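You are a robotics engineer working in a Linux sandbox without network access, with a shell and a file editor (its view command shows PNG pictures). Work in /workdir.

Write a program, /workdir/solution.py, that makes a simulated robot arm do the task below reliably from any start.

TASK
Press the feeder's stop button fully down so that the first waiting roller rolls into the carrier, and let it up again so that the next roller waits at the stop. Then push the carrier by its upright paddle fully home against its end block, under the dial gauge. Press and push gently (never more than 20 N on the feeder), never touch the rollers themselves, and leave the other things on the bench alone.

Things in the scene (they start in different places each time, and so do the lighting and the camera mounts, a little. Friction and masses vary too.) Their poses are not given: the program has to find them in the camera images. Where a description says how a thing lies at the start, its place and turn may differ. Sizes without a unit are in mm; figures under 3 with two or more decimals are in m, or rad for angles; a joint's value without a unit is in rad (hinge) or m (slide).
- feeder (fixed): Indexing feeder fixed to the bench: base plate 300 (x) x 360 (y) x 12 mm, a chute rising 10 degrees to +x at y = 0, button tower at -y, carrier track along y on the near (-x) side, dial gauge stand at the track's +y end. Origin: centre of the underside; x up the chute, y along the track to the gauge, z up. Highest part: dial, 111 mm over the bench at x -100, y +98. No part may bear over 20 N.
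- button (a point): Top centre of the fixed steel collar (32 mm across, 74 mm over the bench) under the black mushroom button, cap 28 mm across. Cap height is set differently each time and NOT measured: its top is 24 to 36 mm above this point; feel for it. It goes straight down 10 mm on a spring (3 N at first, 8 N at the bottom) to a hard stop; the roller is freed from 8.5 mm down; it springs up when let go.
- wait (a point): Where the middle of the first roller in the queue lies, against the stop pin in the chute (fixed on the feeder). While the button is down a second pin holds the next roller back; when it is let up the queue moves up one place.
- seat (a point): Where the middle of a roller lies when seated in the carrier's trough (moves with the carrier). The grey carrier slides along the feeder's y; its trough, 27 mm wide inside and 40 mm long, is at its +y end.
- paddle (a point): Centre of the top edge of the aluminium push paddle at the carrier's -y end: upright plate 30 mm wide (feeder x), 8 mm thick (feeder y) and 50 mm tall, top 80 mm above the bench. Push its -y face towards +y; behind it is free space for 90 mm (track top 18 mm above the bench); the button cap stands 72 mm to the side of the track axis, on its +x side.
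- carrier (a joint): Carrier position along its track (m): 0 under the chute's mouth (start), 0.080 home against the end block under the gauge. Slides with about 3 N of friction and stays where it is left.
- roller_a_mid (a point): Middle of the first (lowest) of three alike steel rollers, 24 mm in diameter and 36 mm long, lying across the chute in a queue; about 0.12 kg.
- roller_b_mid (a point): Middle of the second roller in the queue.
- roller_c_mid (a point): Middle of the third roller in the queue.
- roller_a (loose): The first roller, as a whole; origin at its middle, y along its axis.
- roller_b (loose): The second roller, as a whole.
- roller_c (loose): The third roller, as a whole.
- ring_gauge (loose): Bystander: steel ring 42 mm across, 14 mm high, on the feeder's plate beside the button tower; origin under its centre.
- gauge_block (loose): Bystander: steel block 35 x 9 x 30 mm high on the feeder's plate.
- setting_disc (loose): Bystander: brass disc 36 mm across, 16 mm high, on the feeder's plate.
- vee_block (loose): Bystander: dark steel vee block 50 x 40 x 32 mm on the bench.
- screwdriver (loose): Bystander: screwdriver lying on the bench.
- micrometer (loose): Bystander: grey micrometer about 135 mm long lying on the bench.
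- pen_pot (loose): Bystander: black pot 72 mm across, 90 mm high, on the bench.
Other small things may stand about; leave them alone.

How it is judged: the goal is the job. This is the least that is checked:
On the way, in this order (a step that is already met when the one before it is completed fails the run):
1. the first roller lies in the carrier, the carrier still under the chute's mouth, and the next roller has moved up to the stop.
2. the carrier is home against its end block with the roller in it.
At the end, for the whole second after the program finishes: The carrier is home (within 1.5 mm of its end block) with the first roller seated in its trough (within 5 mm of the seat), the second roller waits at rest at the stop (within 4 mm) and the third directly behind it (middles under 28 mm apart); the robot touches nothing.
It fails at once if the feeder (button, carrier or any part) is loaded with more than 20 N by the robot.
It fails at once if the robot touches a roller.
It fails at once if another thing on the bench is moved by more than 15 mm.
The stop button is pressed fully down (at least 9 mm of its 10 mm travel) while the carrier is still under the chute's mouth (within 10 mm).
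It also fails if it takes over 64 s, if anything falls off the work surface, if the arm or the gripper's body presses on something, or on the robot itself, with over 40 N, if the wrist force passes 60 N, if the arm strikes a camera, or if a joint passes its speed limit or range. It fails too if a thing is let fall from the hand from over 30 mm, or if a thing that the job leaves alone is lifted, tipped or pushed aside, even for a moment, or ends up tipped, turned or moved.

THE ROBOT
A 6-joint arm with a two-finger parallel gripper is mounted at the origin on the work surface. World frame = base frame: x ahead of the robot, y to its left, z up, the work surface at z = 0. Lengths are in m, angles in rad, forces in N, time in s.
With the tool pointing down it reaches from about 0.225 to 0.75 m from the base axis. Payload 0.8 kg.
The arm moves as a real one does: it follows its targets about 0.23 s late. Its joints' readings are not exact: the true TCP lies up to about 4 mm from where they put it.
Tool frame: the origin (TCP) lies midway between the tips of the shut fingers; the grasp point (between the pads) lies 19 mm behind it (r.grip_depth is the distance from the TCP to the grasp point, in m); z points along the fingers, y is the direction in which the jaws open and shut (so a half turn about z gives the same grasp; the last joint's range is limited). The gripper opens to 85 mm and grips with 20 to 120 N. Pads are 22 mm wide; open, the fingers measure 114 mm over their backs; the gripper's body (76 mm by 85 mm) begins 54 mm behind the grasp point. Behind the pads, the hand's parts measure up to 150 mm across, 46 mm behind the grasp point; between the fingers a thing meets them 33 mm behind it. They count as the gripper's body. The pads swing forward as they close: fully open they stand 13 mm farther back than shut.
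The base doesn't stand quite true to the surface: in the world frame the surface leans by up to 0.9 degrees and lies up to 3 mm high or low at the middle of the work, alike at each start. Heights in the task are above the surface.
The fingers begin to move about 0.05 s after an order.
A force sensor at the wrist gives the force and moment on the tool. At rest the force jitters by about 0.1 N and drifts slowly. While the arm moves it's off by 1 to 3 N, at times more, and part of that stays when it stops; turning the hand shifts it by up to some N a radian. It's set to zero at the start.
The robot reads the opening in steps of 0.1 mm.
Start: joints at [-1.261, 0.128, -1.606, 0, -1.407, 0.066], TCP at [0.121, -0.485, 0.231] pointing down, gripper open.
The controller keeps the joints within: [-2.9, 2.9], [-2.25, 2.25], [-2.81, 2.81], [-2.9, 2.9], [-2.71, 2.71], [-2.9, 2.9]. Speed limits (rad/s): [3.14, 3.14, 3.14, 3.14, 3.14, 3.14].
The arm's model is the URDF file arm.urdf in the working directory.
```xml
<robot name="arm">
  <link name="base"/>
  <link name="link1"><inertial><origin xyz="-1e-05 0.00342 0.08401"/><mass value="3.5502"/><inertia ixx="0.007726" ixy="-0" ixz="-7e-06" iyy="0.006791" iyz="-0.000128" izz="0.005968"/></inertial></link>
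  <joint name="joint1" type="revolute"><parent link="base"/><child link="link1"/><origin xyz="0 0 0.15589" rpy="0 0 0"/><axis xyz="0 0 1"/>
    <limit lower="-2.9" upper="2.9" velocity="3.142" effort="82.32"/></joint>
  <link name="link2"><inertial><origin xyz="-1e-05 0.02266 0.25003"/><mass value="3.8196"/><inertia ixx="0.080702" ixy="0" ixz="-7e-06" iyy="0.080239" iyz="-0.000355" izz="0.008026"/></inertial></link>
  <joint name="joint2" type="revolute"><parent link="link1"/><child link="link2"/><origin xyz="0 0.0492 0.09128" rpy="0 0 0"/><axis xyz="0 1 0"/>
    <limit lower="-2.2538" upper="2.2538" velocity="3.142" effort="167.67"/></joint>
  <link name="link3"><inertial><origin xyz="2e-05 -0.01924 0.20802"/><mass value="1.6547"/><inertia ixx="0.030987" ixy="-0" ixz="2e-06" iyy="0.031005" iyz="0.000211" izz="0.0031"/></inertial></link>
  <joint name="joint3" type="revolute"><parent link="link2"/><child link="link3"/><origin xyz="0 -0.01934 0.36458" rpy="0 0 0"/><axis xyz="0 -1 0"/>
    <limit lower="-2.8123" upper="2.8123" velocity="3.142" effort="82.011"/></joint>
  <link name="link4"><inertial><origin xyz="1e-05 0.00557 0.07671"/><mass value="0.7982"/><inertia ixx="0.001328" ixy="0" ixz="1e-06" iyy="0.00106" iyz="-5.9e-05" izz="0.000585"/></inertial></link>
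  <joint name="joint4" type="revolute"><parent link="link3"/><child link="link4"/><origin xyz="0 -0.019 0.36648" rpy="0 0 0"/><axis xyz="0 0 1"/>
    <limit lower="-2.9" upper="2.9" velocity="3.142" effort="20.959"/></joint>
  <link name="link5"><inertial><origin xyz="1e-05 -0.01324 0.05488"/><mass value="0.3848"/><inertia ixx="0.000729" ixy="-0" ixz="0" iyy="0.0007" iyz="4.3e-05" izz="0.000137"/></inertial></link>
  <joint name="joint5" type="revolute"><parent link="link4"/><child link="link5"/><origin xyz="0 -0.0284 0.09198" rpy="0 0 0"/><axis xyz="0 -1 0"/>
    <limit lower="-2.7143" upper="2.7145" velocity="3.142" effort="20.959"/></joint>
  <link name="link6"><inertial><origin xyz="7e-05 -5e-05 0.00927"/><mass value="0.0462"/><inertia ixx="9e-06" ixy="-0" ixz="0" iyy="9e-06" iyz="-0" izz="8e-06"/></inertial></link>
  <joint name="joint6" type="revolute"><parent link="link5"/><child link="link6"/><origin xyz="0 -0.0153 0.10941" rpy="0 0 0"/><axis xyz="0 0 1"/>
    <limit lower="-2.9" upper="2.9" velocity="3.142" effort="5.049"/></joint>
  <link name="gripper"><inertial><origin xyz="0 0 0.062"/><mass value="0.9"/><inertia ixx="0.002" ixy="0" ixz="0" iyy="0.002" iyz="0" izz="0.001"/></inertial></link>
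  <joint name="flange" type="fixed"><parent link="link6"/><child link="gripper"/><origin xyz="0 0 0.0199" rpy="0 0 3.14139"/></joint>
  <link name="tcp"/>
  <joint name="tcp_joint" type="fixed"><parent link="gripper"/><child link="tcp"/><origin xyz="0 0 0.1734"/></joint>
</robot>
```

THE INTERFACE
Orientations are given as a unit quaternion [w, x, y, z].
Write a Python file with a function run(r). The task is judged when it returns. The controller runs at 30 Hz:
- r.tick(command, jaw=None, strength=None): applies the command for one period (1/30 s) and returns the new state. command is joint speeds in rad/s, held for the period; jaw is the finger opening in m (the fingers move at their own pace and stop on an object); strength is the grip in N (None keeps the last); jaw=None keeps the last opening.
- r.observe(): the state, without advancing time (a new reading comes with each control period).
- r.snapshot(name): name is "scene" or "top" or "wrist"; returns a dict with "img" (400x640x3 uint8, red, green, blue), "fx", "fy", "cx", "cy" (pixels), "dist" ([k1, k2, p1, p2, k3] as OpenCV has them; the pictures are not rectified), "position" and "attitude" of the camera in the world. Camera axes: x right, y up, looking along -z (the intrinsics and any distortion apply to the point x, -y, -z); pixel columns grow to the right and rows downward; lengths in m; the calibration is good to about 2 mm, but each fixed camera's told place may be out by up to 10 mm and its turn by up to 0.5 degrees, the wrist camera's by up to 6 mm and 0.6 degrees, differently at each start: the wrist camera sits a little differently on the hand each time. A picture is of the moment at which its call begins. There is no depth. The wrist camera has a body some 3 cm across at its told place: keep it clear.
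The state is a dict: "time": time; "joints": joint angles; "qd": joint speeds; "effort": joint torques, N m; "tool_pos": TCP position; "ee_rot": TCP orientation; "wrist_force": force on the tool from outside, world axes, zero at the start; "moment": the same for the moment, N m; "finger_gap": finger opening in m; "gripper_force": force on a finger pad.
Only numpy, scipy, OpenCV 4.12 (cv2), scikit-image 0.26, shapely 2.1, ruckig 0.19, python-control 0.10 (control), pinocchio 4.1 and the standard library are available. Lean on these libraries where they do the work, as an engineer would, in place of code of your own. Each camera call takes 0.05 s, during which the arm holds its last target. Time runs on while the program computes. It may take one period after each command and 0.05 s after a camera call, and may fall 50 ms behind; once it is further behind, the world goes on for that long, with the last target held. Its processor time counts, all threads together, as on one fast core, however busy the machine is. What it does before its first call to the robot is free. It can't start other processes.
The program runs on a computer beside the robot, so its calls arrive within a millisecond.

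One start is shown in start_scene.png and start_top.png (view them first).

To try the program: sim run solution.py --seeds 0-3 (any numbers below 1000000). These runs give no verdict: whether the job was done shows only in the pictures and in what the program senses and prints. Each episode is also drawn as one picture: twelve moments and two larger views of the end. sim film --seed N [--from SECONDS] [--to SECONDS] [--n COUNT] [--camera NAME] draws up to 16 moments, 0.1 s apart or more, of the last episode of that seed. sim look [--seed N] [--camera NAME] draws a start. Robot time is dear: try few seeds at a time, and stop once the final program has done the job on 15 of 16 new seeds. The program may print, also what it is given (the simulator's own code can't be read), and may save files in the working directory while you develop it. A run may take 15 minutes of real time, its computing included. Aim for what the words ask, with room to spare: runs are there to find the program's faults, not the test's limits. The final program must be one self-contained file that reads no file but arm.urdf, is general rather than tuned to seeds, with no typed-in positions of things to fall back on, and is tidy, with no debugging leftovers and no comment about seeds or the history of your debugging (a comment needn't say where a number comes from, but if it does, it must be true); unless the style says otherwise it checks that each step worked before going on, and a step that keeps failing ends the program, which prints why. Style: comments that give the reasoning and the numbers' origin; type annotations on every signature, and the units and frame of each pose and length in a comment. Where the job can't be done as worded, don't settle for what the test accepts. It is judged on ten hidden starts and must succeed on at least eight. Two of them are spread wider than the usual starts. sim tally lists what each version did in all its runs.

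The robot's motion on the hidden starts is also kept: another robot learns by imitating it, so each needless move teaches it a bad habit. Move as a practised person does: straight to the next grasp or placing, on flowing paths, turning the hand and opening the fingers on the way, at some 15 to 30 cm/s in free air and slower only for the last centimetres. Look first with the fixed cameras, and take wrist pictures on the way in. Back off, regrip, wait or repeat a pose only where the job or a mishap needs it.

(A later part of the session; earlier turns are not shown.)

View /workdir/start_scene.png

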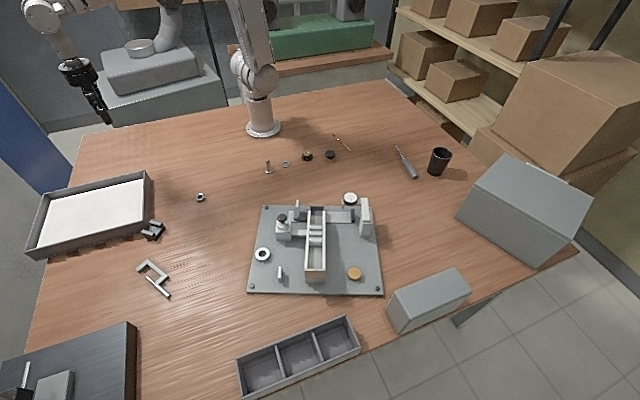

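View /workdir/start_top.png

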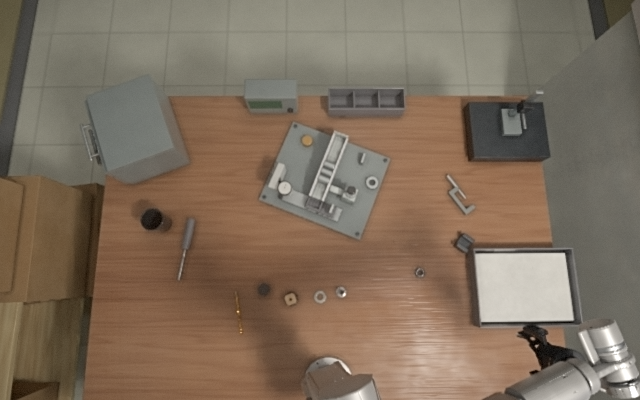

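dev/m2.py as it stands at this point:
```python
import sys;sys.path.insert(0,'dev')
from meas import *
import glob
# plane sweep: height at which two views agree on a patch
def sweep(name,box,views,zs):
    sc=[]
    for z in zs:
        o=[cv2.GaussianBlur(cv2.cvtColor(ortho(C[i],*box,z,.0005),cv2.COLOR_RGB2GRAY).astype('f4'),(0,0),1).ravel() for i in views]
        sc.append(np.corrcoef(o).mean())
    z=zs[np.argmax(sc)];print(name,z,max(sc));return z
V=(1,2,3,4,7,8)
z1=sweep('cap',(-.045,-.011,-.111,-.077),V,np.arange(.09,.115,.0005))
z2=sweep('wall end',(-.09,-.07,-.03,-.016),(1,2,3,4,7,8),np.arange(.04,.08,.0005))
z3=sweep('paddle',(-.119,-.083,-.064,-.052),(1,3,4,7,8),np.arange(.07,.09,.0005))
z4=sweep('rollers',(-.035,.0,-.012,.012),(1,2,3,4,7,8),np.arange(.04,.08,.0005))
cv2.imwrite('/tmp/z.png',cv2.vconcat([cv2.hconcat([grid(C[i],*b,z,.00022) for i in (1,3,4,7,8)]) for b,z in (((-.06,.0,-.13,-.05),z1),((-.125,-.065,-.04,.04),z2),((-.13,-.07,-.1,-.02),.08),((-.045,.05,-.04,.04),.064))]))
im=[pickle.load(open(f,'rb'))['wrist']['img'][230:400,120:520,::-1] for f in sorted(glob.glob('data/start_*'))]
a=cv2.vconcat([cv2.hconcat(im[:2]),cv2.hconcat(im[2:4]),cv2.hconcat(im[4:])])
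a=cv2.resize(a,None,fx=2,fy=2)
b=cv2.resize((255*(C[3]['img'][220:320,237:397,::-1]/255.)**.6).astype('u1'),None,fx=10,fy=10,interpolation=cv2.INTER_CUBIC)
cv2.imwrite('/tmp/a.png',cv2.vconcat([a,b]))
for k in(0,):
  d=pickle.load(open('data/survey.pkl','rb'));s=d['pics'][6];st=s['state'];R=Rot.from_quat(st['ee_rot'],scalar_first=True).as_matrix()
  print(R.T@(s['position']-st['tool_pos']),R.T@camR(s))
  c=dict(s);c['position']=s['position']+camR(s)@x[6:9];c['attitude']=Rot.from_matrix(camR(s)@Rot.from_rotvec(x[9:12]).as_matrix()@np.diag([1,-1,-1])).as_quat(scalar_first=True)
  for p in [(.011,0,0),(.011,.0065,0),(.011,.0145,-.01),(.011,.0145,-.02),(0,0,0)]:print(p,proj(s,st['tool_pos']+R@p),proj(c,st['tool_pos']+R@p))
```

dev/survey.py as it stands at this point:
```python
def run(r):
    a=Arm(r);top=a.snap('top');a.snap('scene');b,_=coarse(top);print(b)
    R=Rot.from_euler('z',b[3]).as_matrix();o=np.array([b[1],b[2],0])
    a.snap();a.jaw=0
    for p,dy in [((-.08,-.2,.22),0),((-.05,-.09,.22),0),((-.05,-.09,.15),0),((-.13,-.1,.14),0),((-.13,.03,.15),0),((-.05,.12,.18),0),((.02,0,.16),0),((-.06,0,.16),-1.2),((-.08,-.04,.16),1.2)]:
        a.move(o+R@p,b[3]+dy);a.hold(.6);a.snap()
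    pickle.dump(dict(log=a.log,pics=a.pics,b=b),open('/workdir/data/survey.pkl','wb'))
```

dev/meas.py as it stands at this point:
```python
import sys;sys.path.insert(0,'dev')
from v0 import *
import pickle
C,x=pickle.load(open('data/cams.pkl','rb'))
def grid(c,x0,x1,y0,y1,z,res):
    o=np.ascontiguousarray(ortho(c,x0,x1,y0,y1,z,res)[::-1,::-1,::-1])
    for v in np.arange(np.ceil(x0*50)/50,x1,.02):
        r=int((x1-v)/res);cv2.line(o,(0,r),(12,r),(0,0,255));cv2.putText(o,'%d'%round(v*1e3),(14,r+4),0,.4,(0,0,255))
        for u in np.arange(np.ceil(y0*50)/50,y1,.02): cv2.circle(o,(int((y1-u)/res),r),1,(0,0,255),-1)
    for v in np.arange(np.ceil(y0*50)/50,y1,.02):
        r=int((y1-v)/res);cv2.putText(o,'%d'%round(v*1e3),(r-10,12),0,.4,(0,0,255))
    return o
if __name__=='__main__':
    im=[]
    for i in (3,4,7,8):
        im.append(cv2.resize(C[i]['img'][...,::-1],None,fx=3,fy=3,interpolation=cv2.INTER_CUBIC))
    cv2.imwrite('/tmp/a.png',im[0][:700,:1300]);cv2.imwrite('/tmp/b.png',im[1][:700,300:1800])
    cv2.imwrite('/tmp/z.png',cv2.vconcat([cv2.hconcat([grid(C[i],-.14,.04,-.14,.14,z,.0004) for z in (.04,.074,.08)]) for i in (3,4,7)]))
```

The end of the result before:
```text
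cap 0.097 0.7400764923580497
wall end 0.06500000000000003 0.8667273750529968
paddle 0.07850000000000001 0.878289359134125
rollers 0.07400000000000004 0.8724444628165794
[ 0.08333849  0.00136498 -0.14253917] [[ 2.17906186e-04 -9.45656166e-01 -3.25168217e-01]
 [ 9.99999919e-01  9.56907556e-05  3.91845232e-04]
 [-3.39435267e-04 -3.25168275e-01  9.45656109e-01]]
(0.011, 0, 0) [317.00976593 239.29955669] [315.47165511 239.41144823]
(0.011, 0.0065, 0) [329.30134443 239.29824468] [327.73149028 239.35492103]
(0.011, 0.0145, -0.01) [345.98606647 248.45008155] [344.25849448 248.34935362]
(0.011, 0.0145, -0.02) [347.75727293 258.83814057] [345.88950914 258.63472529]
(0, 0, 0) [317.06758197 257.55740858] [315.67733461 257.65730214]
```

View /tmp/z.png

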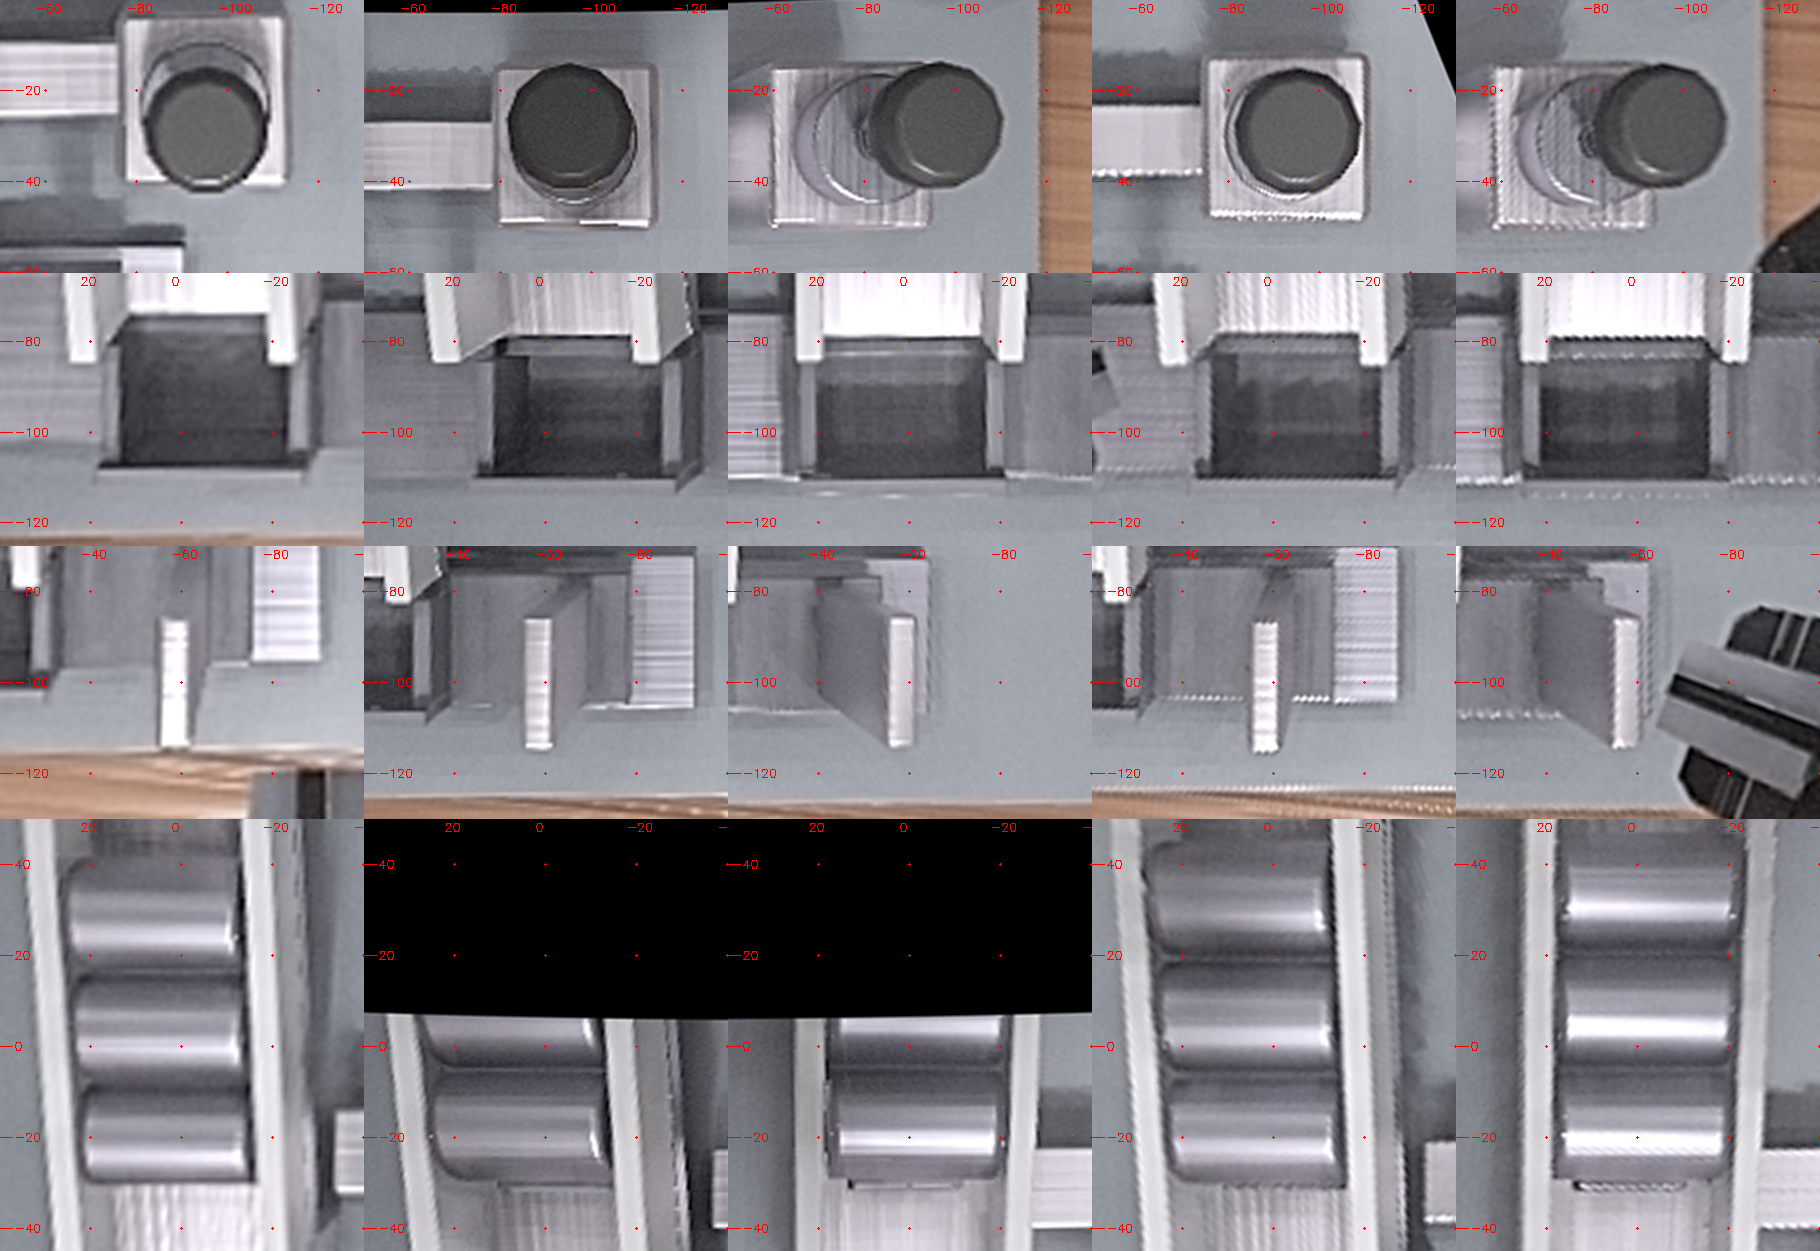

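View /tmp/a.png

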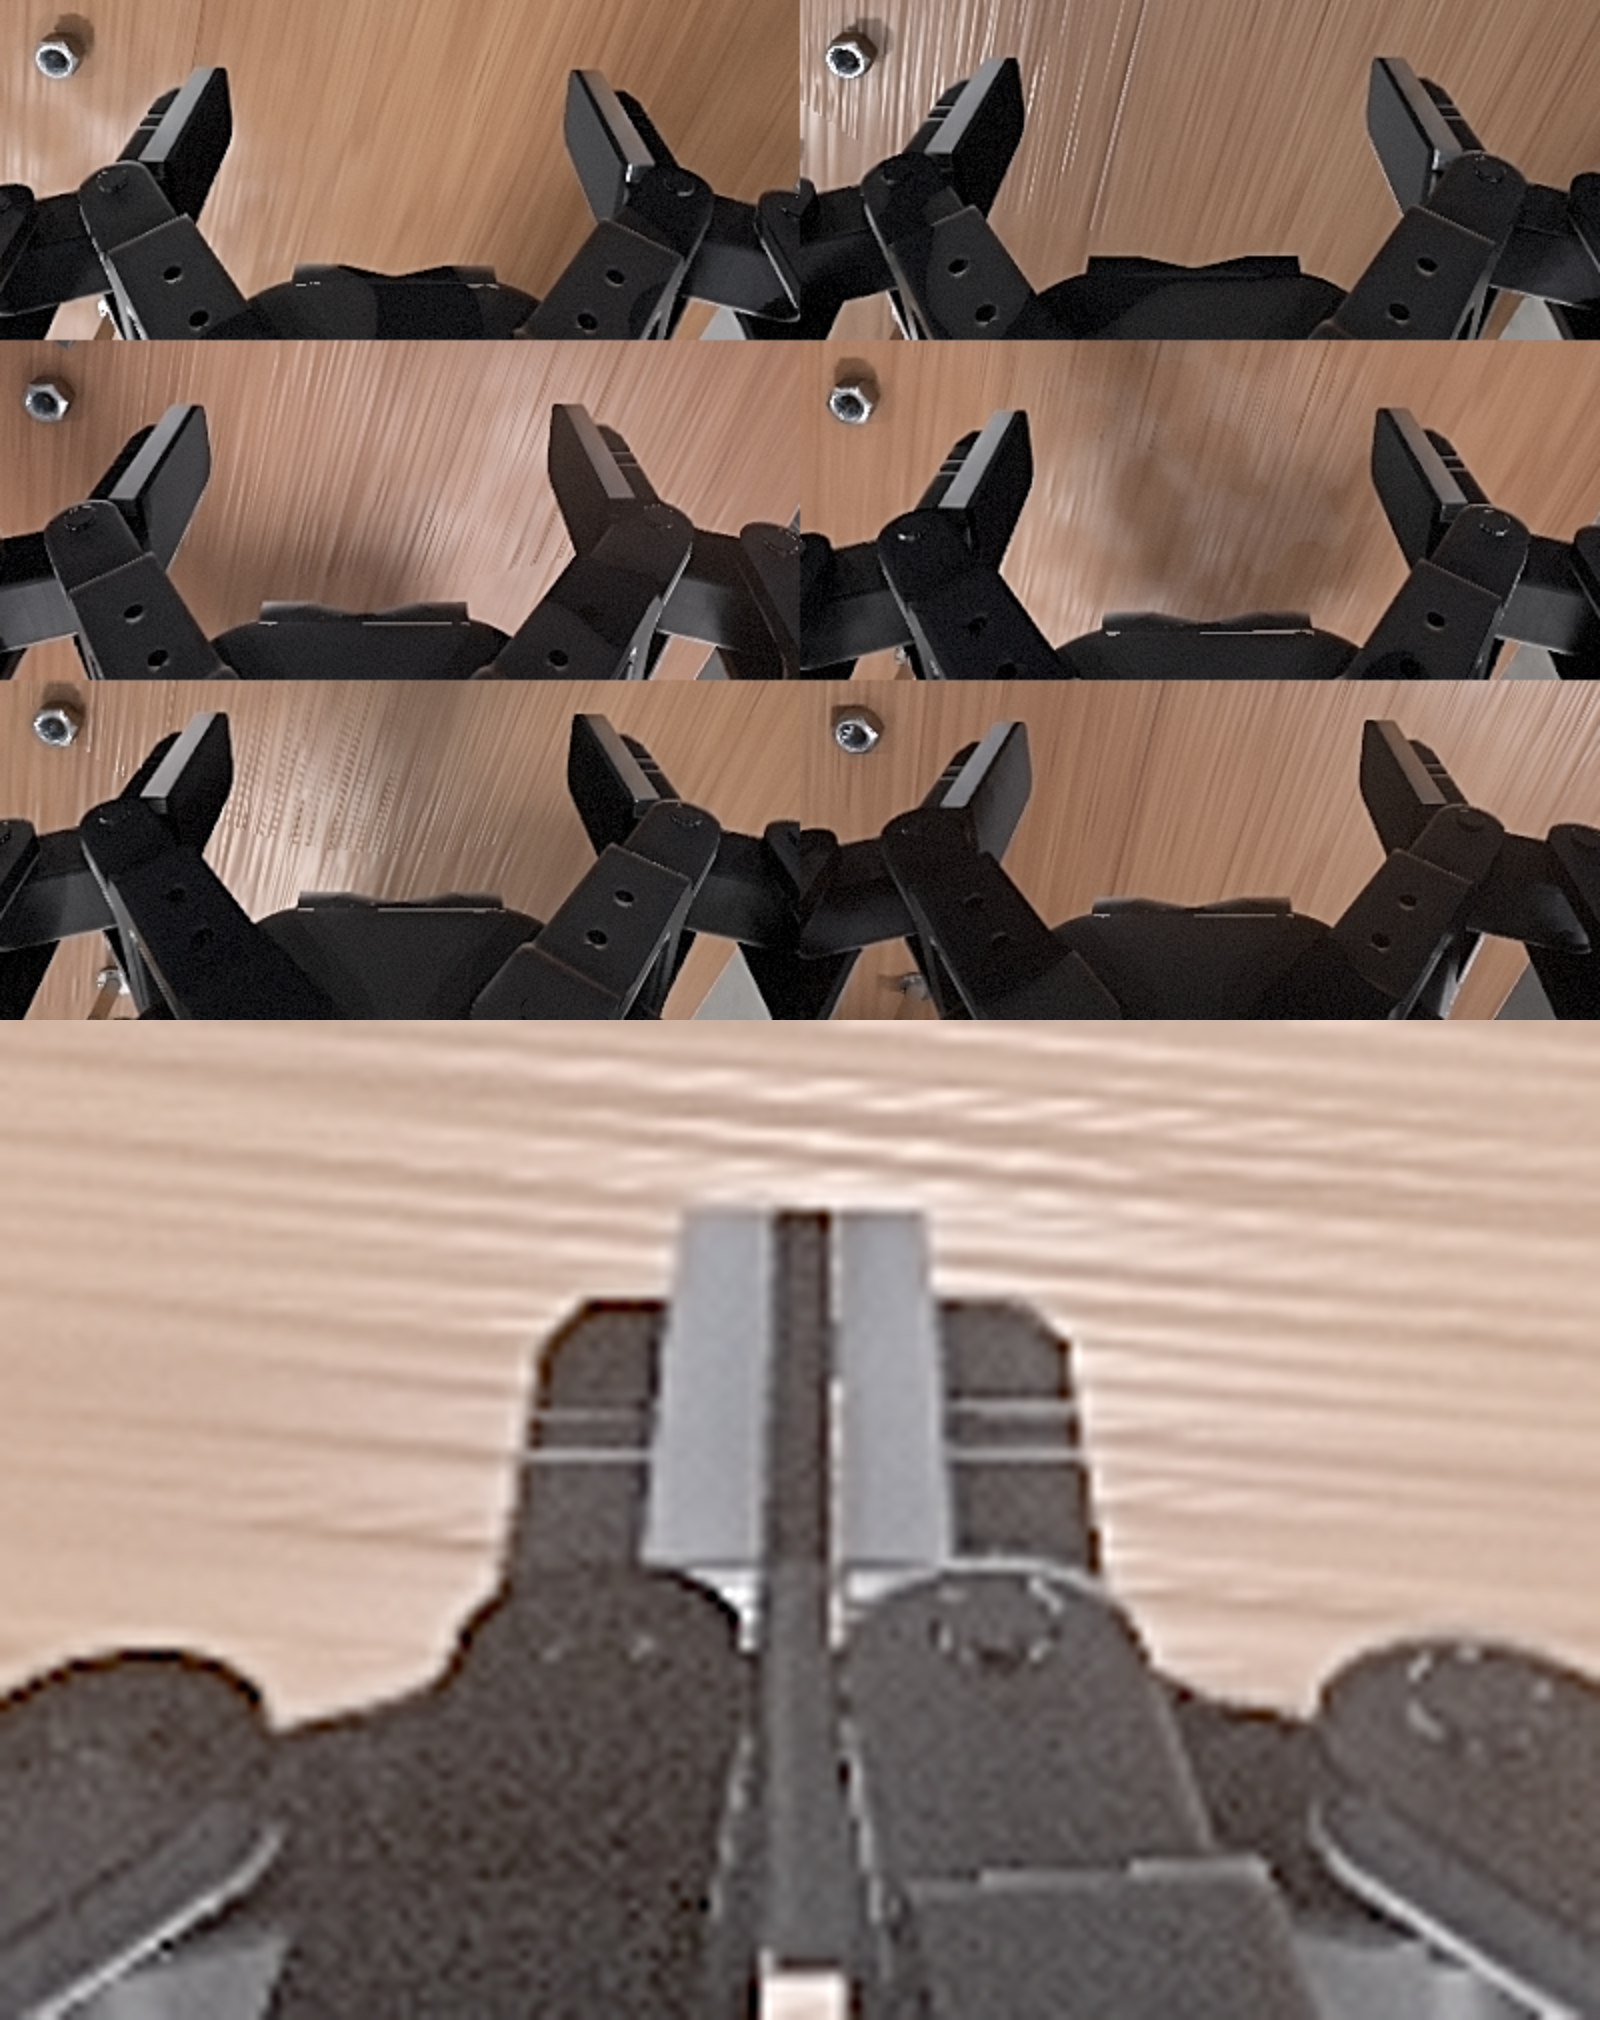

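```bash
cd /workdir; cat > solution.py <<'E'
"""Feed one roller into the carrier, then push the carrier home under the dial gauge.

Units are m, rad, s and N. Frames:
  world   the robot's base frame;
  feeder  origin under the centre of the base plate, x up the chute, y along the track, z up;
  tool    origin at the TCP, z along the fingers, y the way the jaws open;
  camera  OpenCV's: x right, y down, z ahead.
"""
from __future__ import annotations

from collections.abc import Iterator
from dataclasses import dataclass, replace
from typing import Any

import cv2
import numpy as np
import pinocchio as pin
from ruckig import InputParameter, Ruckig, Trajectory
from scipy.interpolate import BSpline
from scipy.ndimage import gaussian_filter1d
from scipy.optimize import least_squares
from scipy.spatial.transform import Rotation

Array = np.ndarray
X, Y, Z = np.eye(3)

PLATE_HALF = np.array([0.150, 0.180])
PLATE_TOP = 0.012
CAP_HIGHEST = np.array([-0.028, -0.095, 0.110])
CAP_RANGE = 0.012
BUTTON_TRAVEL = 0.010
PADDLE = np.array([-0.100, -0.058, 0.080])
CARRIER_TRAVEL = 0.080

PERIOD = 1 / 30
SNAPSHOT_TIME = 0.05
LAG = 0.23
HAND_DOWN = np.diag([1.0, -1.0, -1.0])


class StepFailed(Exception):
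    """A step of the job did not work; the message says why."""


@dataclass(frozen=True)
class View:
    """One picture with its calibration."""

    image: Array
    matrix: Array
    distortion: Array
    pose: pin.SE3

    def project(self, points: Array, frame: pin.SE3) -> Array:
        seen = self.pose.actInv(frame)
        local = points.reshape(-1, 3) @ seen.rotation.T + seen.translation
        flat = local[:, :2] / local[:, 2:]
        flat = flat * (1 + self.distortion[0] * (flat ** 2).sum(1, keepdims=True))
        return (flat * self.matrix.diagonal()[:2] + self.matrix[:2, 2]).reshape(*points.shape[:-1], 2)

    def sample(self, pixels: Array) -> Array:
        return cv2.remap(self.image, pixels.astype(np.float32), None, cv2.INTER_LINEAR).astype(np.float32)

    def plan(self, xs: Array, ys: Array, z: float, frame: pin.SE3) -> Array:
        return self.sample(self.project(np.stack(np.meshgrid(xs, ys, [z], indexing="ij"), -1)[:, :, 0], frame))


def pose_of(position: Array, quaternion: Array) -> pin.SE3:
    return pin.SE3(Rotation.from_quat(quaternion, scalar_first=True).as_matrix(), np.array(position, float))


def view_of(shot: dict[str, Any]) -> View:
    matrix = np.array([[shot["fx"], 0, shot["cx"]], [0, shot["fy"], shot["cy"]], [0, 0, 1]])
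    flip = pin.SE3(np.diag([1.0, -1.0, -1.0]), np.zeros(3))
    return View(shot["img"], matrix, np.array(shot["dist"], float), pose_of(shot["position"], shot["attitude"]) * flip)


def warmth(rgb: Array) -> Array:
    return (rgb[..., 0] - rgb[..., 2]) / (rgb.mean(-1) + 5)


def find_plate(views: list[View]) -> pin.SE3:
    cell = 0.006
    xs, ys = np.arange(0.05, 1.0, cell), np.arange(-0.65, 0.65, cell)
    wood = np.max([warmth(v.plan(xs, ys, PLATE_TOP, pin.SE3.Identity())) for v in views], axis=0).clip(0, 0.4)
    offsets = np.stack(np.meshgrid(*[np.arange(-45, 46) * cell] * 2, indexing="ij"), -1)
    best = (0.0, 0.0, (0, 0))
    for yaw in np.radians(np.arange(-87, 90, 3)):
        beyond = (np.abs(offsets @ pin.rpy.rpyToMatrix(0, 0, yaw)[:2, :2]) - PLATE_HALF).max(-1)
        plate, rim = beyond < 0, (beyond > 0) & (beyond < 0.025)
        kernel = (rim / rim.sum() - plate / plate.sum()).astype(np.float32)
        _, score, _, place = cv2.minMaxLoc(cv2.filter2D(wood, -1, kernel))
        best = max(best, (score, yaw, place))
    score, yaw, (column, row) = best
    print('plate', score)
    if score < 0.15:
        raise StepFailed("the fixed cameras do not show the feeder's plate")
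    return pin.SE3(pin.rpy.rpyToMatrix(0, 0, yaw), np.array([xs[row], ys[column], 0.0]))


def mount_shift(view: View, tool: pin.SE3, gap: float) -> Array:
    reach = 16
    wood = warmth(view.image.astype(np.float32)).clip(0, 0.25) * (view.image.max(-1) > 50).astype(np.float32)
    tips, found = [], []
    for side in (-1, 1):
        box = np.array([[x, side * (gap / 2 + y), -0.013 - z]
                        for x in (-0.011, 0.011) for y in (0, 0.007) for z in (0, 0.0375)])
        tip = np.array([0.011, side * gap / 2, -0.013])
        expected = view.project(tip, tool)
        corner = np.round(expected).astype(int) - (12, 8)
        outline = cv2.convexHull(np.round((view.project(box, tool) - corner) * 16).astype(np.int32))
        template = cv2.fillConvexPoly(np.full((30, 25), 255, np.uint8), outline, 0, cv2.LINE_AA, 4)
        u, v = corner - reach
        window = wood[v:v + 30 + 2 * reach, u:u + 25 + 2 * reach]
        _, score, _, place = cv2.minMaxLoc(cv2.matchTemplate(window, template.astype(np.float32), cv2.TM_CCOEFF_NORMED))
        print('tip', score, np.array(place) - reach)
        if score < 0.6:
            return np.zeros(3)
        tips.append(tip)
        found.append(expected + place - reach)

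    def misfit(shift: Array) -> Array:
        moved = replace(view, pose=view.pose * pin.SE3(np.eye(3), shift))
        return np.r_[(moved.project(np.array(tips), tool) - found).ravel(), shift / 0.003]

    return least_squares(misfit, np.zeros(3), x_scale=0.003).x


def plate_edges(view: View, feeder: pin.SE3, reach: int) -> tuple[Array, Array, Array]:
    eye = feeder.actInv(view.pose.translation)
    points, outward = [], []
    for axis in (0, 1):
        across, along = np.eye(3)[axis], np.eye(3)[1 - axis]
        steps = np.arange(0.01 - PLATE_HALF[1 - axis], PLATE_HALF[1 - axis], 0.01)
        for side in (-1, 1):
            height = 0.0 if side * eye[axis] > PLATE_HALF[axis] else PLATE_TOP
            points.append(side * PLATE_HALF[axis] * across + height * Z + np.outer(steps, along))
            outward.append(np.tile(side * across, (len(steps), 1)))
    points, outward = np.vstack(points), np.vstack(outward)
    pixels = view.project(points, feeder)
    tangents = view.project(points + 0.001 * np.cross(outward, Z), feeder) - pixels
    normals = tangents[:, ::-1] * (-1, 1) / np.linalg.norm(tangents, axis=1, keepdims=True)
    steps = np.arange(-reach, reach + 0.5, 0.5)
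    colours = view.sample(pixels[:, None] + steps[:, None] * normals[:, None])
    slope = gaussian_filter1d(warmth(colours), 2.0, axis=1, order=1) * 2
    slope[cv2.erode(colours.mean(-1), np.ones((1, 13))) < 40] = 0
    good = slope.max(1) > 0.04
    found = pixels + steps[slope.argmax(1), None] * normals
    return points[good], found[good], normals[good]


def fit_plate(view: View, guess: pin.SE3) -> pin.SE3:
    spread = np.array([0.03, 0.03, 0.006, 0.01, 0.01, 0.06])
    level = pin.SE3(pin.rpy.rpyToMatrix(0, 0, pin.rpy.matrixToRpy(guess.rotation)[2]), guess.translation * (1, 1, 0))

    def pose(change: Array) -> pin.SE3:
        return level * pin.SE3(pin.exp3(change[3:]), change[:3])

    def misfit(change: Array) -> Array:
        return np.r_[((view.project(points, pose(change)) - found) * normals).sum(1), change / spread]

    change = np.zeros(6)
    for reach, noise in ((30, 2.0), (6, 0.5)):
        points, found, normals = plate_edges(view, pose(change), reach)
        fit = least_squares(misfit, change, x_scale=spread, loss="soft_l1", f_scale=noise, ftol=1e-3, max_nfev=12)
        change = fit.x
    good = points[np.abs(fit.fun[:-6]) < 1.0]
    print('fit', len(points), [(np.abs(good[:, a] - s * PLATE_HALF[a]) < 1e-6).sum() for a in (0, 1) for s in (-1, 1)],
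          pose(change).translation.round(4), pin.rpy.matrixToRpy(pose(change).rotation).round(4))
    return pose(change)


class Arm:
    def __init__(self, robot: Any) -> None:
        self.robot = robot
        self.model = pin.buildModelFromUrdf("arm.urdf")
        self.data = self.model.createData()
        self.tcp = self.model.getFrameId("tcp")
        self.state = robot.observe()
        self.joints = np.array(self.state["joints"], float)
        self.mount = np.zeros(3)

    def tool(self) -> pin.SE3:
        return pose_of(self.state["tool_pos"], self.state["ee_rot"])

    def command(self, goal: pin.SE3) -> None:
        joints = self.joints.copy()
        for _ in range(3):
            jacobian = pin.computeFrameJacobian(self.model, self.data, joints, self.tcp, pin.LOCAL)
            pin.framesForwardKinematics(self.model, self.data, joints)
            joints += np.linalg.solve(jacobian, pin.log6(self.data.oMf[self.tcp].actInv(goal)).vector)
        speeds = (joints - self.joints) / PERIOD
        self.state = self.robot.tick(speeds, jaw=0.0)
        self.joints = joints

    def look(self, camera: str) -> View:
        view = view_of(self.robot.snapshot(camera))
        return replace(view, pose=view.pose * pin.SE3(np.eye(3), self.mount)) if camera == "wrist" else view


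def glide(corners: list[Array], speeds: tuple[float, float, float]) -> Array:
    degree = min(3, len(corners) - 1)
    knots = np.r_[np.zeros(degree), np.linspace(0, 1, len(corners) - degree + 1), np.ones(degree)]
    curve = BSpline(knots, np.array(corners), degree)(np.linspace(0, 1, 400))
    lengths = np.r_[0, np.linalg.norm(np.diff(curve, axis=0), axis=1).cumsum()]
    limits, timing = InputParameter(1), Trajectory(1)
    limits.current_velocity, limits.max_velocity, limits.target_velocity = ([v] for v in speeds)
    limits.current_position, limits.target_position = [0.0], [lengths[-1]]
    limits.max_acceleration, limits.max_jerk = [0.6], [4.0]
    Ruckig(1).calculate(limits, timing)
    times = np.linspace(0, timing.duration, max(1, round(timing.duration / PERIOD)) + 1)[1:]
    done = [timing.at_time(t)[0][0] for t in times]
    return np.stack([np.interp(done, lengths, column) for column in curve.T], -1)


def run(r: Any) -> None:
    arm = Arm(r)
    feeder = find_plate([arm.look("top"), arm.look("scene")])
    arm.mount = mount_shift(arm.look("wrist"), arm.tool(), arm.state["finger_gap"])
    print(arm.mount, feeder.translation)
    start = feeder.actInv(arm.tool())
    over = CAP_HIGHEST + 0.008 * Z
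    high = np.r_[over[:2], 0.21]
    path = glide([start.translation, (start.translation + high) / 2, high, over], (0, .28, .015))
    seen = feeder
    looks = [0.26, 0.16, 0.09]
    for i, p in enumerate(path):
        u = min(1, i / (0.75 * len(path))); u = u * u * (3 - 2 * u)
        feeder = pin.SE3.Interpolate(feeder, seen, 0.2)
        arm.command(feeder * pin.SE3(pin.SE3.Interpolate(start, pin.SE3(HAND_DOWN, over), u).rotation, p))
        if looks and np.linalg.norm(feeder.actInv(arm.tool().translation) - over) < looks[0]:
            looks.pop(0)
            seen = fit_plate(arm.look("wrist"), seen)
    def go(p):
        nonlocal feeder
        feeder = pin.SE3.Interpolate(feeder, seen, 0.2)
        arm.command(feeder * pin.SE3(HAND_DOWN, p))
        r.note(feeder.actInv(arm.tool().translation), p, feeder.rotation.T @ arm.state['wrist_force'])
    def F(d): return -(feeder.rotation @ d) @ arm.state['wrist_force']
    def here(): return feeder.actInv(arm.tool().translation)
    fs = []
    for _ in range(8):
        p = p - Z * .015 * PERIOD; go(p); fs.append(F(-Z))
    zero = np.mean(fs[-5:])
    while F(-Z) - zero < 2.5 and p[2] > .088:
        p = p - Z * .015 * PERIOD; go(p)
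    c = here(); print('touch', c)
    while F(-Z) - zero < 10.5 and p[2] > c[2] - .016:
        p = p - Z * (.015 if p[2] > c[2] - .007 else .003) * PERIOD; go(p)
    for _ in range(20): go(p)
    arm.look('wrist')
    b = np.array([-.104, -.062 - .0145 - .010, .064])
    top = c[2] + .02
    path = glide([p, np.r_[p[:2], top], np.r_[b[:2], top + .005], b - .004 * Y + .02 * Z, b], (0, .15, .0))
    for i, p in enumerate(path):
        go(p)
        if i in (int(len(path) * .7), int(len(path) * .9)): arm.look('wrist')
    fs = []
    for _ in range(10):
        p = p + Y * .015 * PERIOD; go(p); fs.append(F(Y))
    zero = np.mean(fs[-5:]); arm.look('wrist')
    while F(Y) - zero < 1.8 and p[1] < -.06:
        p = p + Y * .015 * PERIOD; go(p)
    c = here(); print('touch', c)
    for p in glide([p, np.r_[p[0], c[1] + .074, p[2]]], (.015, .08, .003)):
        go(p)
        if F(Y) - zero > 10: break
    while F(Y) - zero < 8 and p[1] < c[1] + .09:
        p = p + Y * .003 * PERIOD; go(p)
    for _ in range(15): go(p)
    arm.look('wrist')
    for p in glide([p, p - .02 * Y, p - .02 * Y + .06 * Z], (0, .15, 0)): go(p)
    arm.look('wrist')
    for _ in range(10): go(p)
    arm.look('wrist')
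E
cat > dev/rec.py <<'E'

import pickle as _pk, time as _tm
_run = run
class _Rec:
    def __init__(s, r): s.r=r; s.log=[]; s.pics=[]; s.notes=[]; s.grip_depth=r.grip_depth; s.st=None
    def observe(s): s.st=s.r.observe(); return s.st
    def tick(s, c, jaw=None, strength=None):
        s.st=s.r.tick(c, jaw=jaw, strength=strength); s.log.append(dict(s.st, cmd=np.array(c))); return s.st
    def snapshot(s, n):
        d=s.r.snapshot(n); s.pics.append(dict(d, name=n, state=s.st)); return d
    def note(s, *a): s.notes.append(np.r_[s.st['time'], np.concatenate(a)])
def run(r):
    w=_Rec(r)
    try: _run(w)
    finally:
        f='/workdir/data/run_%d.pkl'%_tm.time_ns(); print(f)
        _pk.dump(dict(log=w.log,pics=w.pics,notes=np.array(w.notes)),open(f,'wb'))
E
cat > dev/t1.py <<'E'
import sys;sys.path.insert(0,'.')
from solution import *
import pickle,glob,time
for f in sorted(glob.glob('data/start_*')):
    d=pickle.load(open(f,'rb'));t=time.time();P=find_plate([view_of(d['top']),view_of(d['scene'])]);print(P.translation,time.time()-t)
    st=d['state'];print(mount_shift(view_of(d['wrist']),pose_of(st['tool_pos'],st['ee_rot']),st['finger_gap']).round(4))
d=pickle.load(open('data/survey.pkl','rb'));P=find_plate([view_of(p) for p in d['pics'][:2]]);print(P.translation)
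p=d['pics'][2];st=p['state'];print(mount_shift(view_of(p),pose_of(st['tool_pos'],st['ee_rot']),st['finger_gap']).round(4))
for p in d['pics'][3:]:
    t=time.time();fit_plate(view_of(p),P);print(time.time()-t)
E
python dev/t1.py
```

```text
plate 0.3303280472755432
[ 0.584 -0.122  0.   ] 0.2211589813232422
tip 0.9819100499153137 [ 2 14]
tip 0.8275098204612732 [ 2 16]
[-0.001  -0.0072  0.0003]
plate 0.3142102360725403
[ 0.56  -0.062  0.   ] 0.17766857147216797
tip 0.9744598269462585 [-2  8]
tip 0.916051983833313 [ 3 10]
[-0.0003 -0.0036  0.0038]
plate 0.3203582763671875
[0.536 0.172 0.   ] 0.16505122184753418
tip 0.9630292654037476 [-11  12]
tip 0.2525114119052887 [ 9 16]
[0. 0. 0.]
plate 0.32127660512924194
[0.614 0.028 0.   ] 0.16014480590820312
tip 0.9853948354721069 [ 2 15]
tip 0.886875331401825 [ 4 16]
[-0.0015 -0.0071  0.0018]
plate 0.33847928047180176
[ 0.566 -0.2    0.   ] 0.1597437858581543
tip 0.9715741276741028 [ 2 -4]
tip 0.87836754322052 [ 3 -3]
[-0.0012  0.0018  0.0007]
plate 0.32259830832481384
[0.584 0.04  0.   ] 0.16148114204406738
tip 0.9470634460449219 [0 1]
tip 0.7184700965881348 [-2  1]
[ 0.0005 -0.0007 -0.0014]
plate 0.32259830832481384
[0.584 0.04  0.   ]
tip 0.9454901814460754 [0 1]
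tip 0.7217326760292053 [-2  0]
[ 0.0005 -0.0005 -0.0014]
fit 3 [np.int64(2), np.int64(0), np.int64(0), np.int64(1)] [0.5605 0.0429 0.0149] [0.0003 0.0003 0.0889]
0.012711286544799805
fit 8 [np.int64(2), np.int64(0), np.int64(0), np.int64(3)] [0.584  0.0406 0.    ] [-0.0001  0.      0.0963]
0.009327888488769531
fit 6 [np.int64(2), np.int64(0), np.int64(0), np.int64(4)] [0.5688 0.0544 0.0008] [-1.000e-04 -4.000e-04  1.044e-01]
0.009181737899780273
fit 2 [np.int64(2), np.int64(0), np.int64(0), np.int64(0)] [5.566e-01 3.900e-02 2.000e-04] [-0.0002  0.0001  0.0826]
0.011975765228271484
fit 6 [np.int64(1), np.int64(0), np.int64(0), np.int64(1)] [0.5653 0.0331 0.001 ] [2.10e-03 3.00e-04 3.92e-01]
0.01256871223449707
fit 2 [np.int64(0), np.int64(1), np.int64(1), np.int64(0)] [0.5642 0.0324 0.0006] [9.000e-04 2.000e-04 2.524e-01]
0.011409997940063477
fit 15 [np.int64(0), np.int64(15), np.int64(0), np.int64(0)] [6.129e-01 4.180e-02 1.000e-04] [ 0.0002 -0.      0.0051]
0.013899803161621094
fit 8 [np.int64(2), np.int64(1), np.int64(0), np.int64(0)] [0.5802 0.0757 0.0062] [-0.1631  0.0005  0.244 ]
0.017417430877685547
fit 4 [np.int64(1), np.int64(1), np.int64(1), np.int64(0)] [0.5849 0.0294 0.0225] [-0.002  -0.0013  0.0895]
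0.017475128173828125
```

```bash
cd /workdir; sed -i 's/tangents\[:, ::-1\] \* (-1, 1)/tangents[:, ::-1] * (1, -1)/' solution.py; python dev/t1.py | tail -18
cat > dev/t2.py <<'E'
import sys;sys.path.insert(0,'.')
from solution import *
import pickle,glob,time
d=pickle.load(open('data/survey.pkl','rb'));p=d['pics'][2];st=p['state'];v=view_of(p);T=pose_of(st['tool_pos'],st['ee_rot']);gap=st['finger_gap']
im=cv2.resize(v.image[240:330,170:470,::-1],None,fx=6,fy=6,interpolation=cv2.INTER_CUBIC)
for side in(-1,1):
  for xs,ys,zs,c in [((-.011,.011),(0,.007),(0,.0375),(0,255,0)),((-.007,.007),(.007,.0145),(.004,.0375),(0,0,255))]:
    box = np.array([[x, side * (gap / 2 + y), -0.013 - z] for x in xs for y in ys for z in zs])
    u=(v.project(box,T)-(170,240)+.5)*6
    cv2.polylines(im,[cv2.convexHull(u.astype('i4'))],True,c)
w=warmth(v.image.astype(np.float32)).clip(0, 0.25) * (v.image.max(-1) > 50)
cv2.imwrite('/tmp/z.png',cv2.vconcat([im,cv2.cvtColor(cv2.resize((w[240:330,170:470]*1000).astype('u1'),None,fx=6,fy=6),8)]))
E
python dev/t2.py
```

View /tmp/z.png

```text
fit 66 [np.int64(34), np.int64(0), np.int64(24), np.int64(7)] [ 0.5937  0.0382 -0.0065] [-0.0058 -0.0024  0.0905]
0.013252496719360352
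fit 69 [np.int64(29), np.int64(0), np.int64(27), np.int64(13)] [ 0.5961  0.038  -0.0034] [-0.0014  0.0005  0.0884]
0.01620340347290039
fit 66 [np.int64(24), np.int64(0), np.int64(25), np.int64(17)] [ 0.5952  0.0382 -0.0043] [-0.0077 -0.0092  0.0919]
0.01564764976501465
fit 57 [np.int64(34), np.int64(0), np.int64(17), np.int64(5)] [ 0.5951  0.0379 -0.0055] [-0.0011 -0.003   0.0904]
0.014140844345092773
fit 60 [np.int64(30), np.int64(0), np.int64(16), np.int64(7)] [0.6001 0.0552 0.0152] [-0.026  -0.0263  0.1008]
0.010703325271606445
fit 73 [np.int64(23), np.int64(0), np.int64(21), np.int64(25)] [ 0.5967  0.0389 -0.003 ] [-0.0071 -0.0106  0.0912]
0.010914802551269531
fit 85 [np.int64(1), np.int64(35), np.int64(28), np.int64(19)] [ 0.5959  0.0384 -0.0037] [-0.0099 -0.0098  0.0917]
0.015199422836303711
fit 67 [np.int64(27), np.int64(18), np.int64(6), np.int64(16)] [ 0.5968  0.0393 -0.0033] [-0.007  -0.0103  0.0923]
0.01110219955444336
fit 65 [np.int64(25), np.int64(16), np.int64(20), np.int64(0)] [ 0.5957  0.0373 -0.0039] [-0.0113 -0.0089  0.094 ]
0.010402917861938477
```

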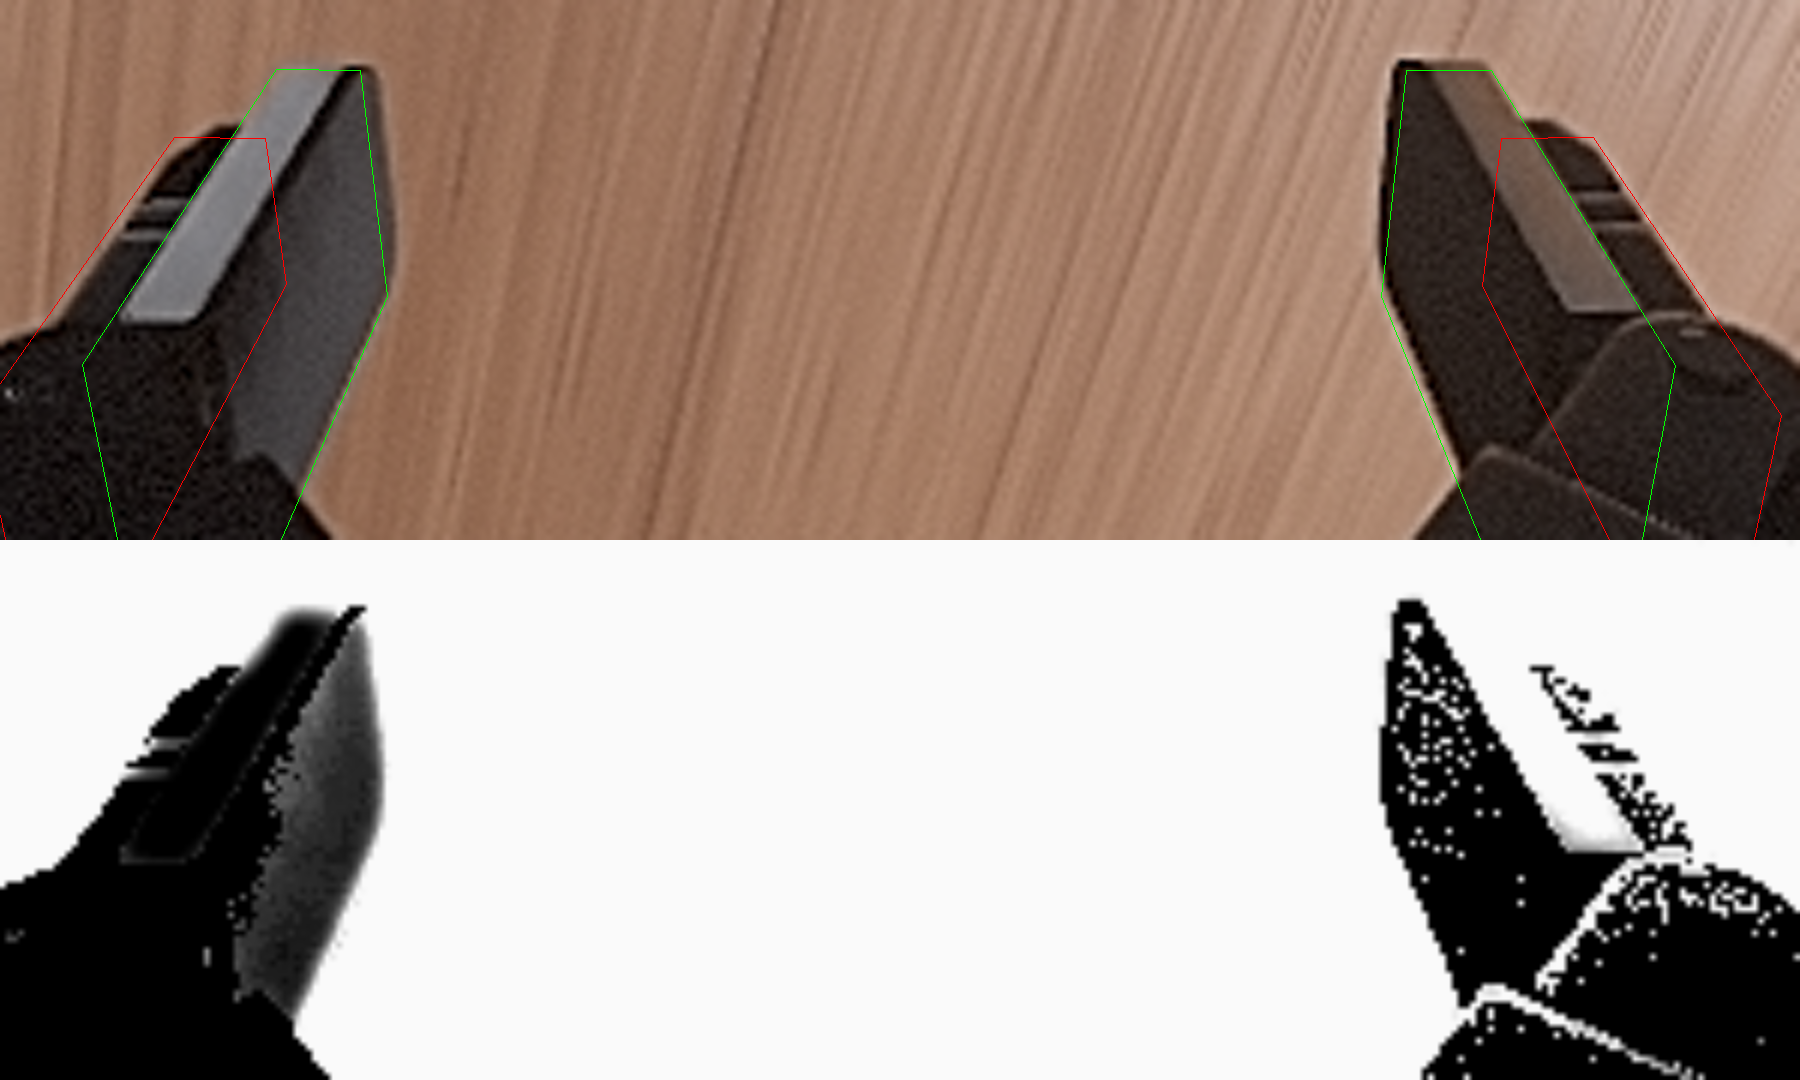

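```bash
cd /workdir; python - <<'E'
s=open('solution.py').read()
a=s.index('def mount_shift');b=s.index('    def misfit(shift')
s=s[:a]+'''def mount_shift(view: View, tool: pin.SE3, gap: float) -> Array:
    reach, size = 24, 36
    red = view.image[..., 0].astype(np.float32)
    tips, found = [], []
    for side in (-1, 1):
        tip = np.array([0.011, side * gap / 2, -0.013])
        expected = view.project(tip, tool)
        corner = np.round(expected).astype(int) - (size // 2, size // 4)
        template = np.full((size, size), 255, np.uint8)
        for half_width, thickness, setback in ((0.011, 0.007, 0.0), (0.007, 0.014, 0.004)):
            box = np.array([[x, side * (gap / 2 + y), tip[2] - z] for x in (-half_width, half_width)
                            for y in (0, thickness) for z in (setback, 0.0375)])
            outline = cv2.convexHull(np.round((view.project(box, tool) - corner) * 16).astype(np.int32))
            cv2.fillConvexPoly(template, outline, 0, shift=4)
        u, v = corner - reach
        window = red[v:v + size + 2 * reach, u:u + size + 2 * reach]
        _, score, _, place = cv2.minMaxLoc(cv2.matchTemplate(window, template.astype(np.float32), cv2.TM_CCOEFF_NORMED))
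        print('tip', score, np.array(place) - reach)
        if score < 0.6:
            return np.zeros(3)
        tips.append(tip)
        found.append(expected + place - reach)

'''+s[b:]
a=s.index('def fit_plate');b=s.index('class Arm')
s=s[:a]+'''def fit_plate(views: list[View], guess: pin.SE3) -> pin.SE3:
    spread = np.array([0.03, 0.03, 0.005, 0.01, 0.01, 0.06])
    level = pin.SE3(pin.rpy.rpyToMatrix(0, 0, pin.rpy.matrixToRpy(guess.rotation)[2]), guess.translation * (1, 1, 0))

    def pose(change: Array) -> pin.SE3:
        return level * pin.SE3(pin.exp3(change[3:]), change[:3])

    def misfit(change: Array) -> Array:
        feeder = pose(change)
        return np.concatenate([((view.project(points, feeder) - found) * normals).sum(1)
                               for view, (points, found, normals) in zip(views, edges)])

    change = np.zeros(6)
    for reach, noise in ((30, 8.0), (12, 2.0), (5, 1.0)):
        edges = [plate_edges(view, pose(change), reach) for view in views]
        for _ in range(2):
            weight = 1 / np.hypot(noise, misfit(change))
            change = least_squares(lambda c: np.r_[weight * misfit(c), c / spread], change, x_scale=spread, method="lm", ftol=0.01).x
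    points = np.vstack([e[0] for e in edges])
    good = points[np.abs(misfit(change)) < 1.5]
    print('fit', len(points), [int((np.abs(good[:, a] - s * PLATE_HALF[a]) < 1e-6).sum()) for a in (0, 1) for s in (-1, 1)],
          pose(change).translation.round(4), pin.rpy.matrixToRpy(pose(change).rotation).round(4))
    return pose(change)


'''+s[b:]
s=s.replace('seen = fit_plate(arm.look("wrist"), seen)','views.append(arm.look("wrist")); seen = fit_plate(views[-2:], seen)').replace('    seen = feeder\n','    seen = feeder; views = []\n')
open('solution.py','w').write(s)
E
sed -i 's/fit_plate(view_of(p),P)/fit_plate([view_of(p)],P)/' dev/t1.py; python dev/t1.py
cat solution.py dev/rec.py > dev/_run.py; sim run dev/_run.py --seeds 0
```

```text
plate 0.3303280472755432
[ 0.584 -0.122  0.   ] 0.20563411712646484
tip 0.8585084080696106 [ 3 15]
tip 0.8977970480918884 [ 1 14]
[-0.001  -0.0073 -0.0011]
plate 0.3142102360725403
[ 0.56  -0.062  0.   ] 0.17830610275268555
tip 0.8279905915260315 [-1 11]
tip 0.9101064205169678 [2 8]
[-0.0003 -0.0041  0.0024]
plate 0.3203582763671875
[0.536 0.172 0.   ] 0.17981386184692383
tip 0.868640661239624 [-8 12]
tip 0.9307116270065308 [-8 11]
[ 0.0039 -0.0055  0.0003]
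plate 0.32127660512924194
[0.614 0.028 0.   ] 0.19824743270874023
tip 0.8434017300605774 [ 3 16]
tip 0.9135319590568542 [ 4 13]
[-0.0017 -0.0068  0.001 ]
plate 0.33847928047180176
[ 0.566 -0.2    0.   ] 0.2226393222808838
tip 0.8445807099342346 [ 4 -1]
tip 0.9132607579231262 [ 3 -4]
[-0.0017  0.0011 -0.0008]
plate 0.32259830832481384
[0.584 0.04  0.   ] 0.21541357040405273
tip 0.8379719257354736 [3 1]
tip 0.9397104978561401 [-2 -1]
[-0.0002 -0.0006 -0.0037]
plate 0.32259830832481384
[0.584 0.04  0.   ]
tip 0.8369426131248474 [3 1]
tip 0.9391270875930786 [-2 -1]
[-0.0002 -0.0006 -0.0037]
fit 65 [34, 0, 24, 7] [ 0.5936  0.0381 -0.0065] [-0.0053 -0.0031  0.0898]
0.012705087661743164
fit 78 [30, 0, 27, 19] [ 0.595   0.0377 -0.0044] [-0.0058 -0.009   0.0919]
0.012161016464233398
fit 66 [23, 0, 25, 18] [ 0.5951  0.0382 -0.0043] [-0.0078 -0.0084  0.0919]
0.011565923690795898
fit 58 [34, 0, 17, 6] [ 0.5951  0.0378 -0.0056] [-0.0011 -0.0025  0.0904]
0.011933326721191406
fit 55 [31, 0, 17, 4] [ 0.5964  0.0381 -0.0036] [ 0.0001 -0.0075  0.0905]
0.011974096298217773
fit 72 [23, 0, 21, 25] [ 0.5968  0.0388 -0.0029] [-0.0054 -0.0107  0.0904]
0.01215362548828125
fit 87 [4, 35, 29, 19] [ 0.596   0.0382 -0.0037] [-0.0089 -0.008   0.0917]
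0.012552022933959961
fit 67 [27, 18, 6, 16] [ 0.5969  0.0393 -0.0032] [-0.0061 -0.0086  0.0922]
0.010740518569946289
fit 64 [25, 16, 20, 0] [ 0.5959  0.0372 -0.0038] [-0.0107 -0.0079  0.0935]
0.010503053665161133
seed 0: ran (16.45 s, 0.1 s of it while the program computed)
  peaks (forces smoothed over 0.04 s; joint_speed as a share of its limit): {'wrist_N': 14.46, 'joint_speed': 0.21}
  printed:
    plate 0.32127660512924194
    tip 0.8434107899665833 [ 3 16]
    tip 0.9126290082931519 [ 4 13]
    [-0.00170852 -0.00680712  0.00104849] [0.614 0.028 0.   ]
    fit 56 [31, 0, 23, 0] [ 6.19e-01  2.34e-02 -1.00e-04] [-4.000e-04 -9.000e-04 -4.402e-01]
    fit 116 [65, 0, 48, 1] [0.6191 0.0212 0.0026] [-0.0062 -0.0076 -0.4378]
    fit 124 [60, 0, 52, 11] [0.6191 0.0209 0.0021] [-0.0027 -0.0094 -0.4394]
    touch [-0.02751758 -0.09486114  0.10100413]
    touch [-0.10339277 -0.07560567  0.06435679]
    /workdir/data/run_1799226198754479720.pkl
seed 0 drawn, picture: /workdir/pics/film_8_0.png
1 run
```

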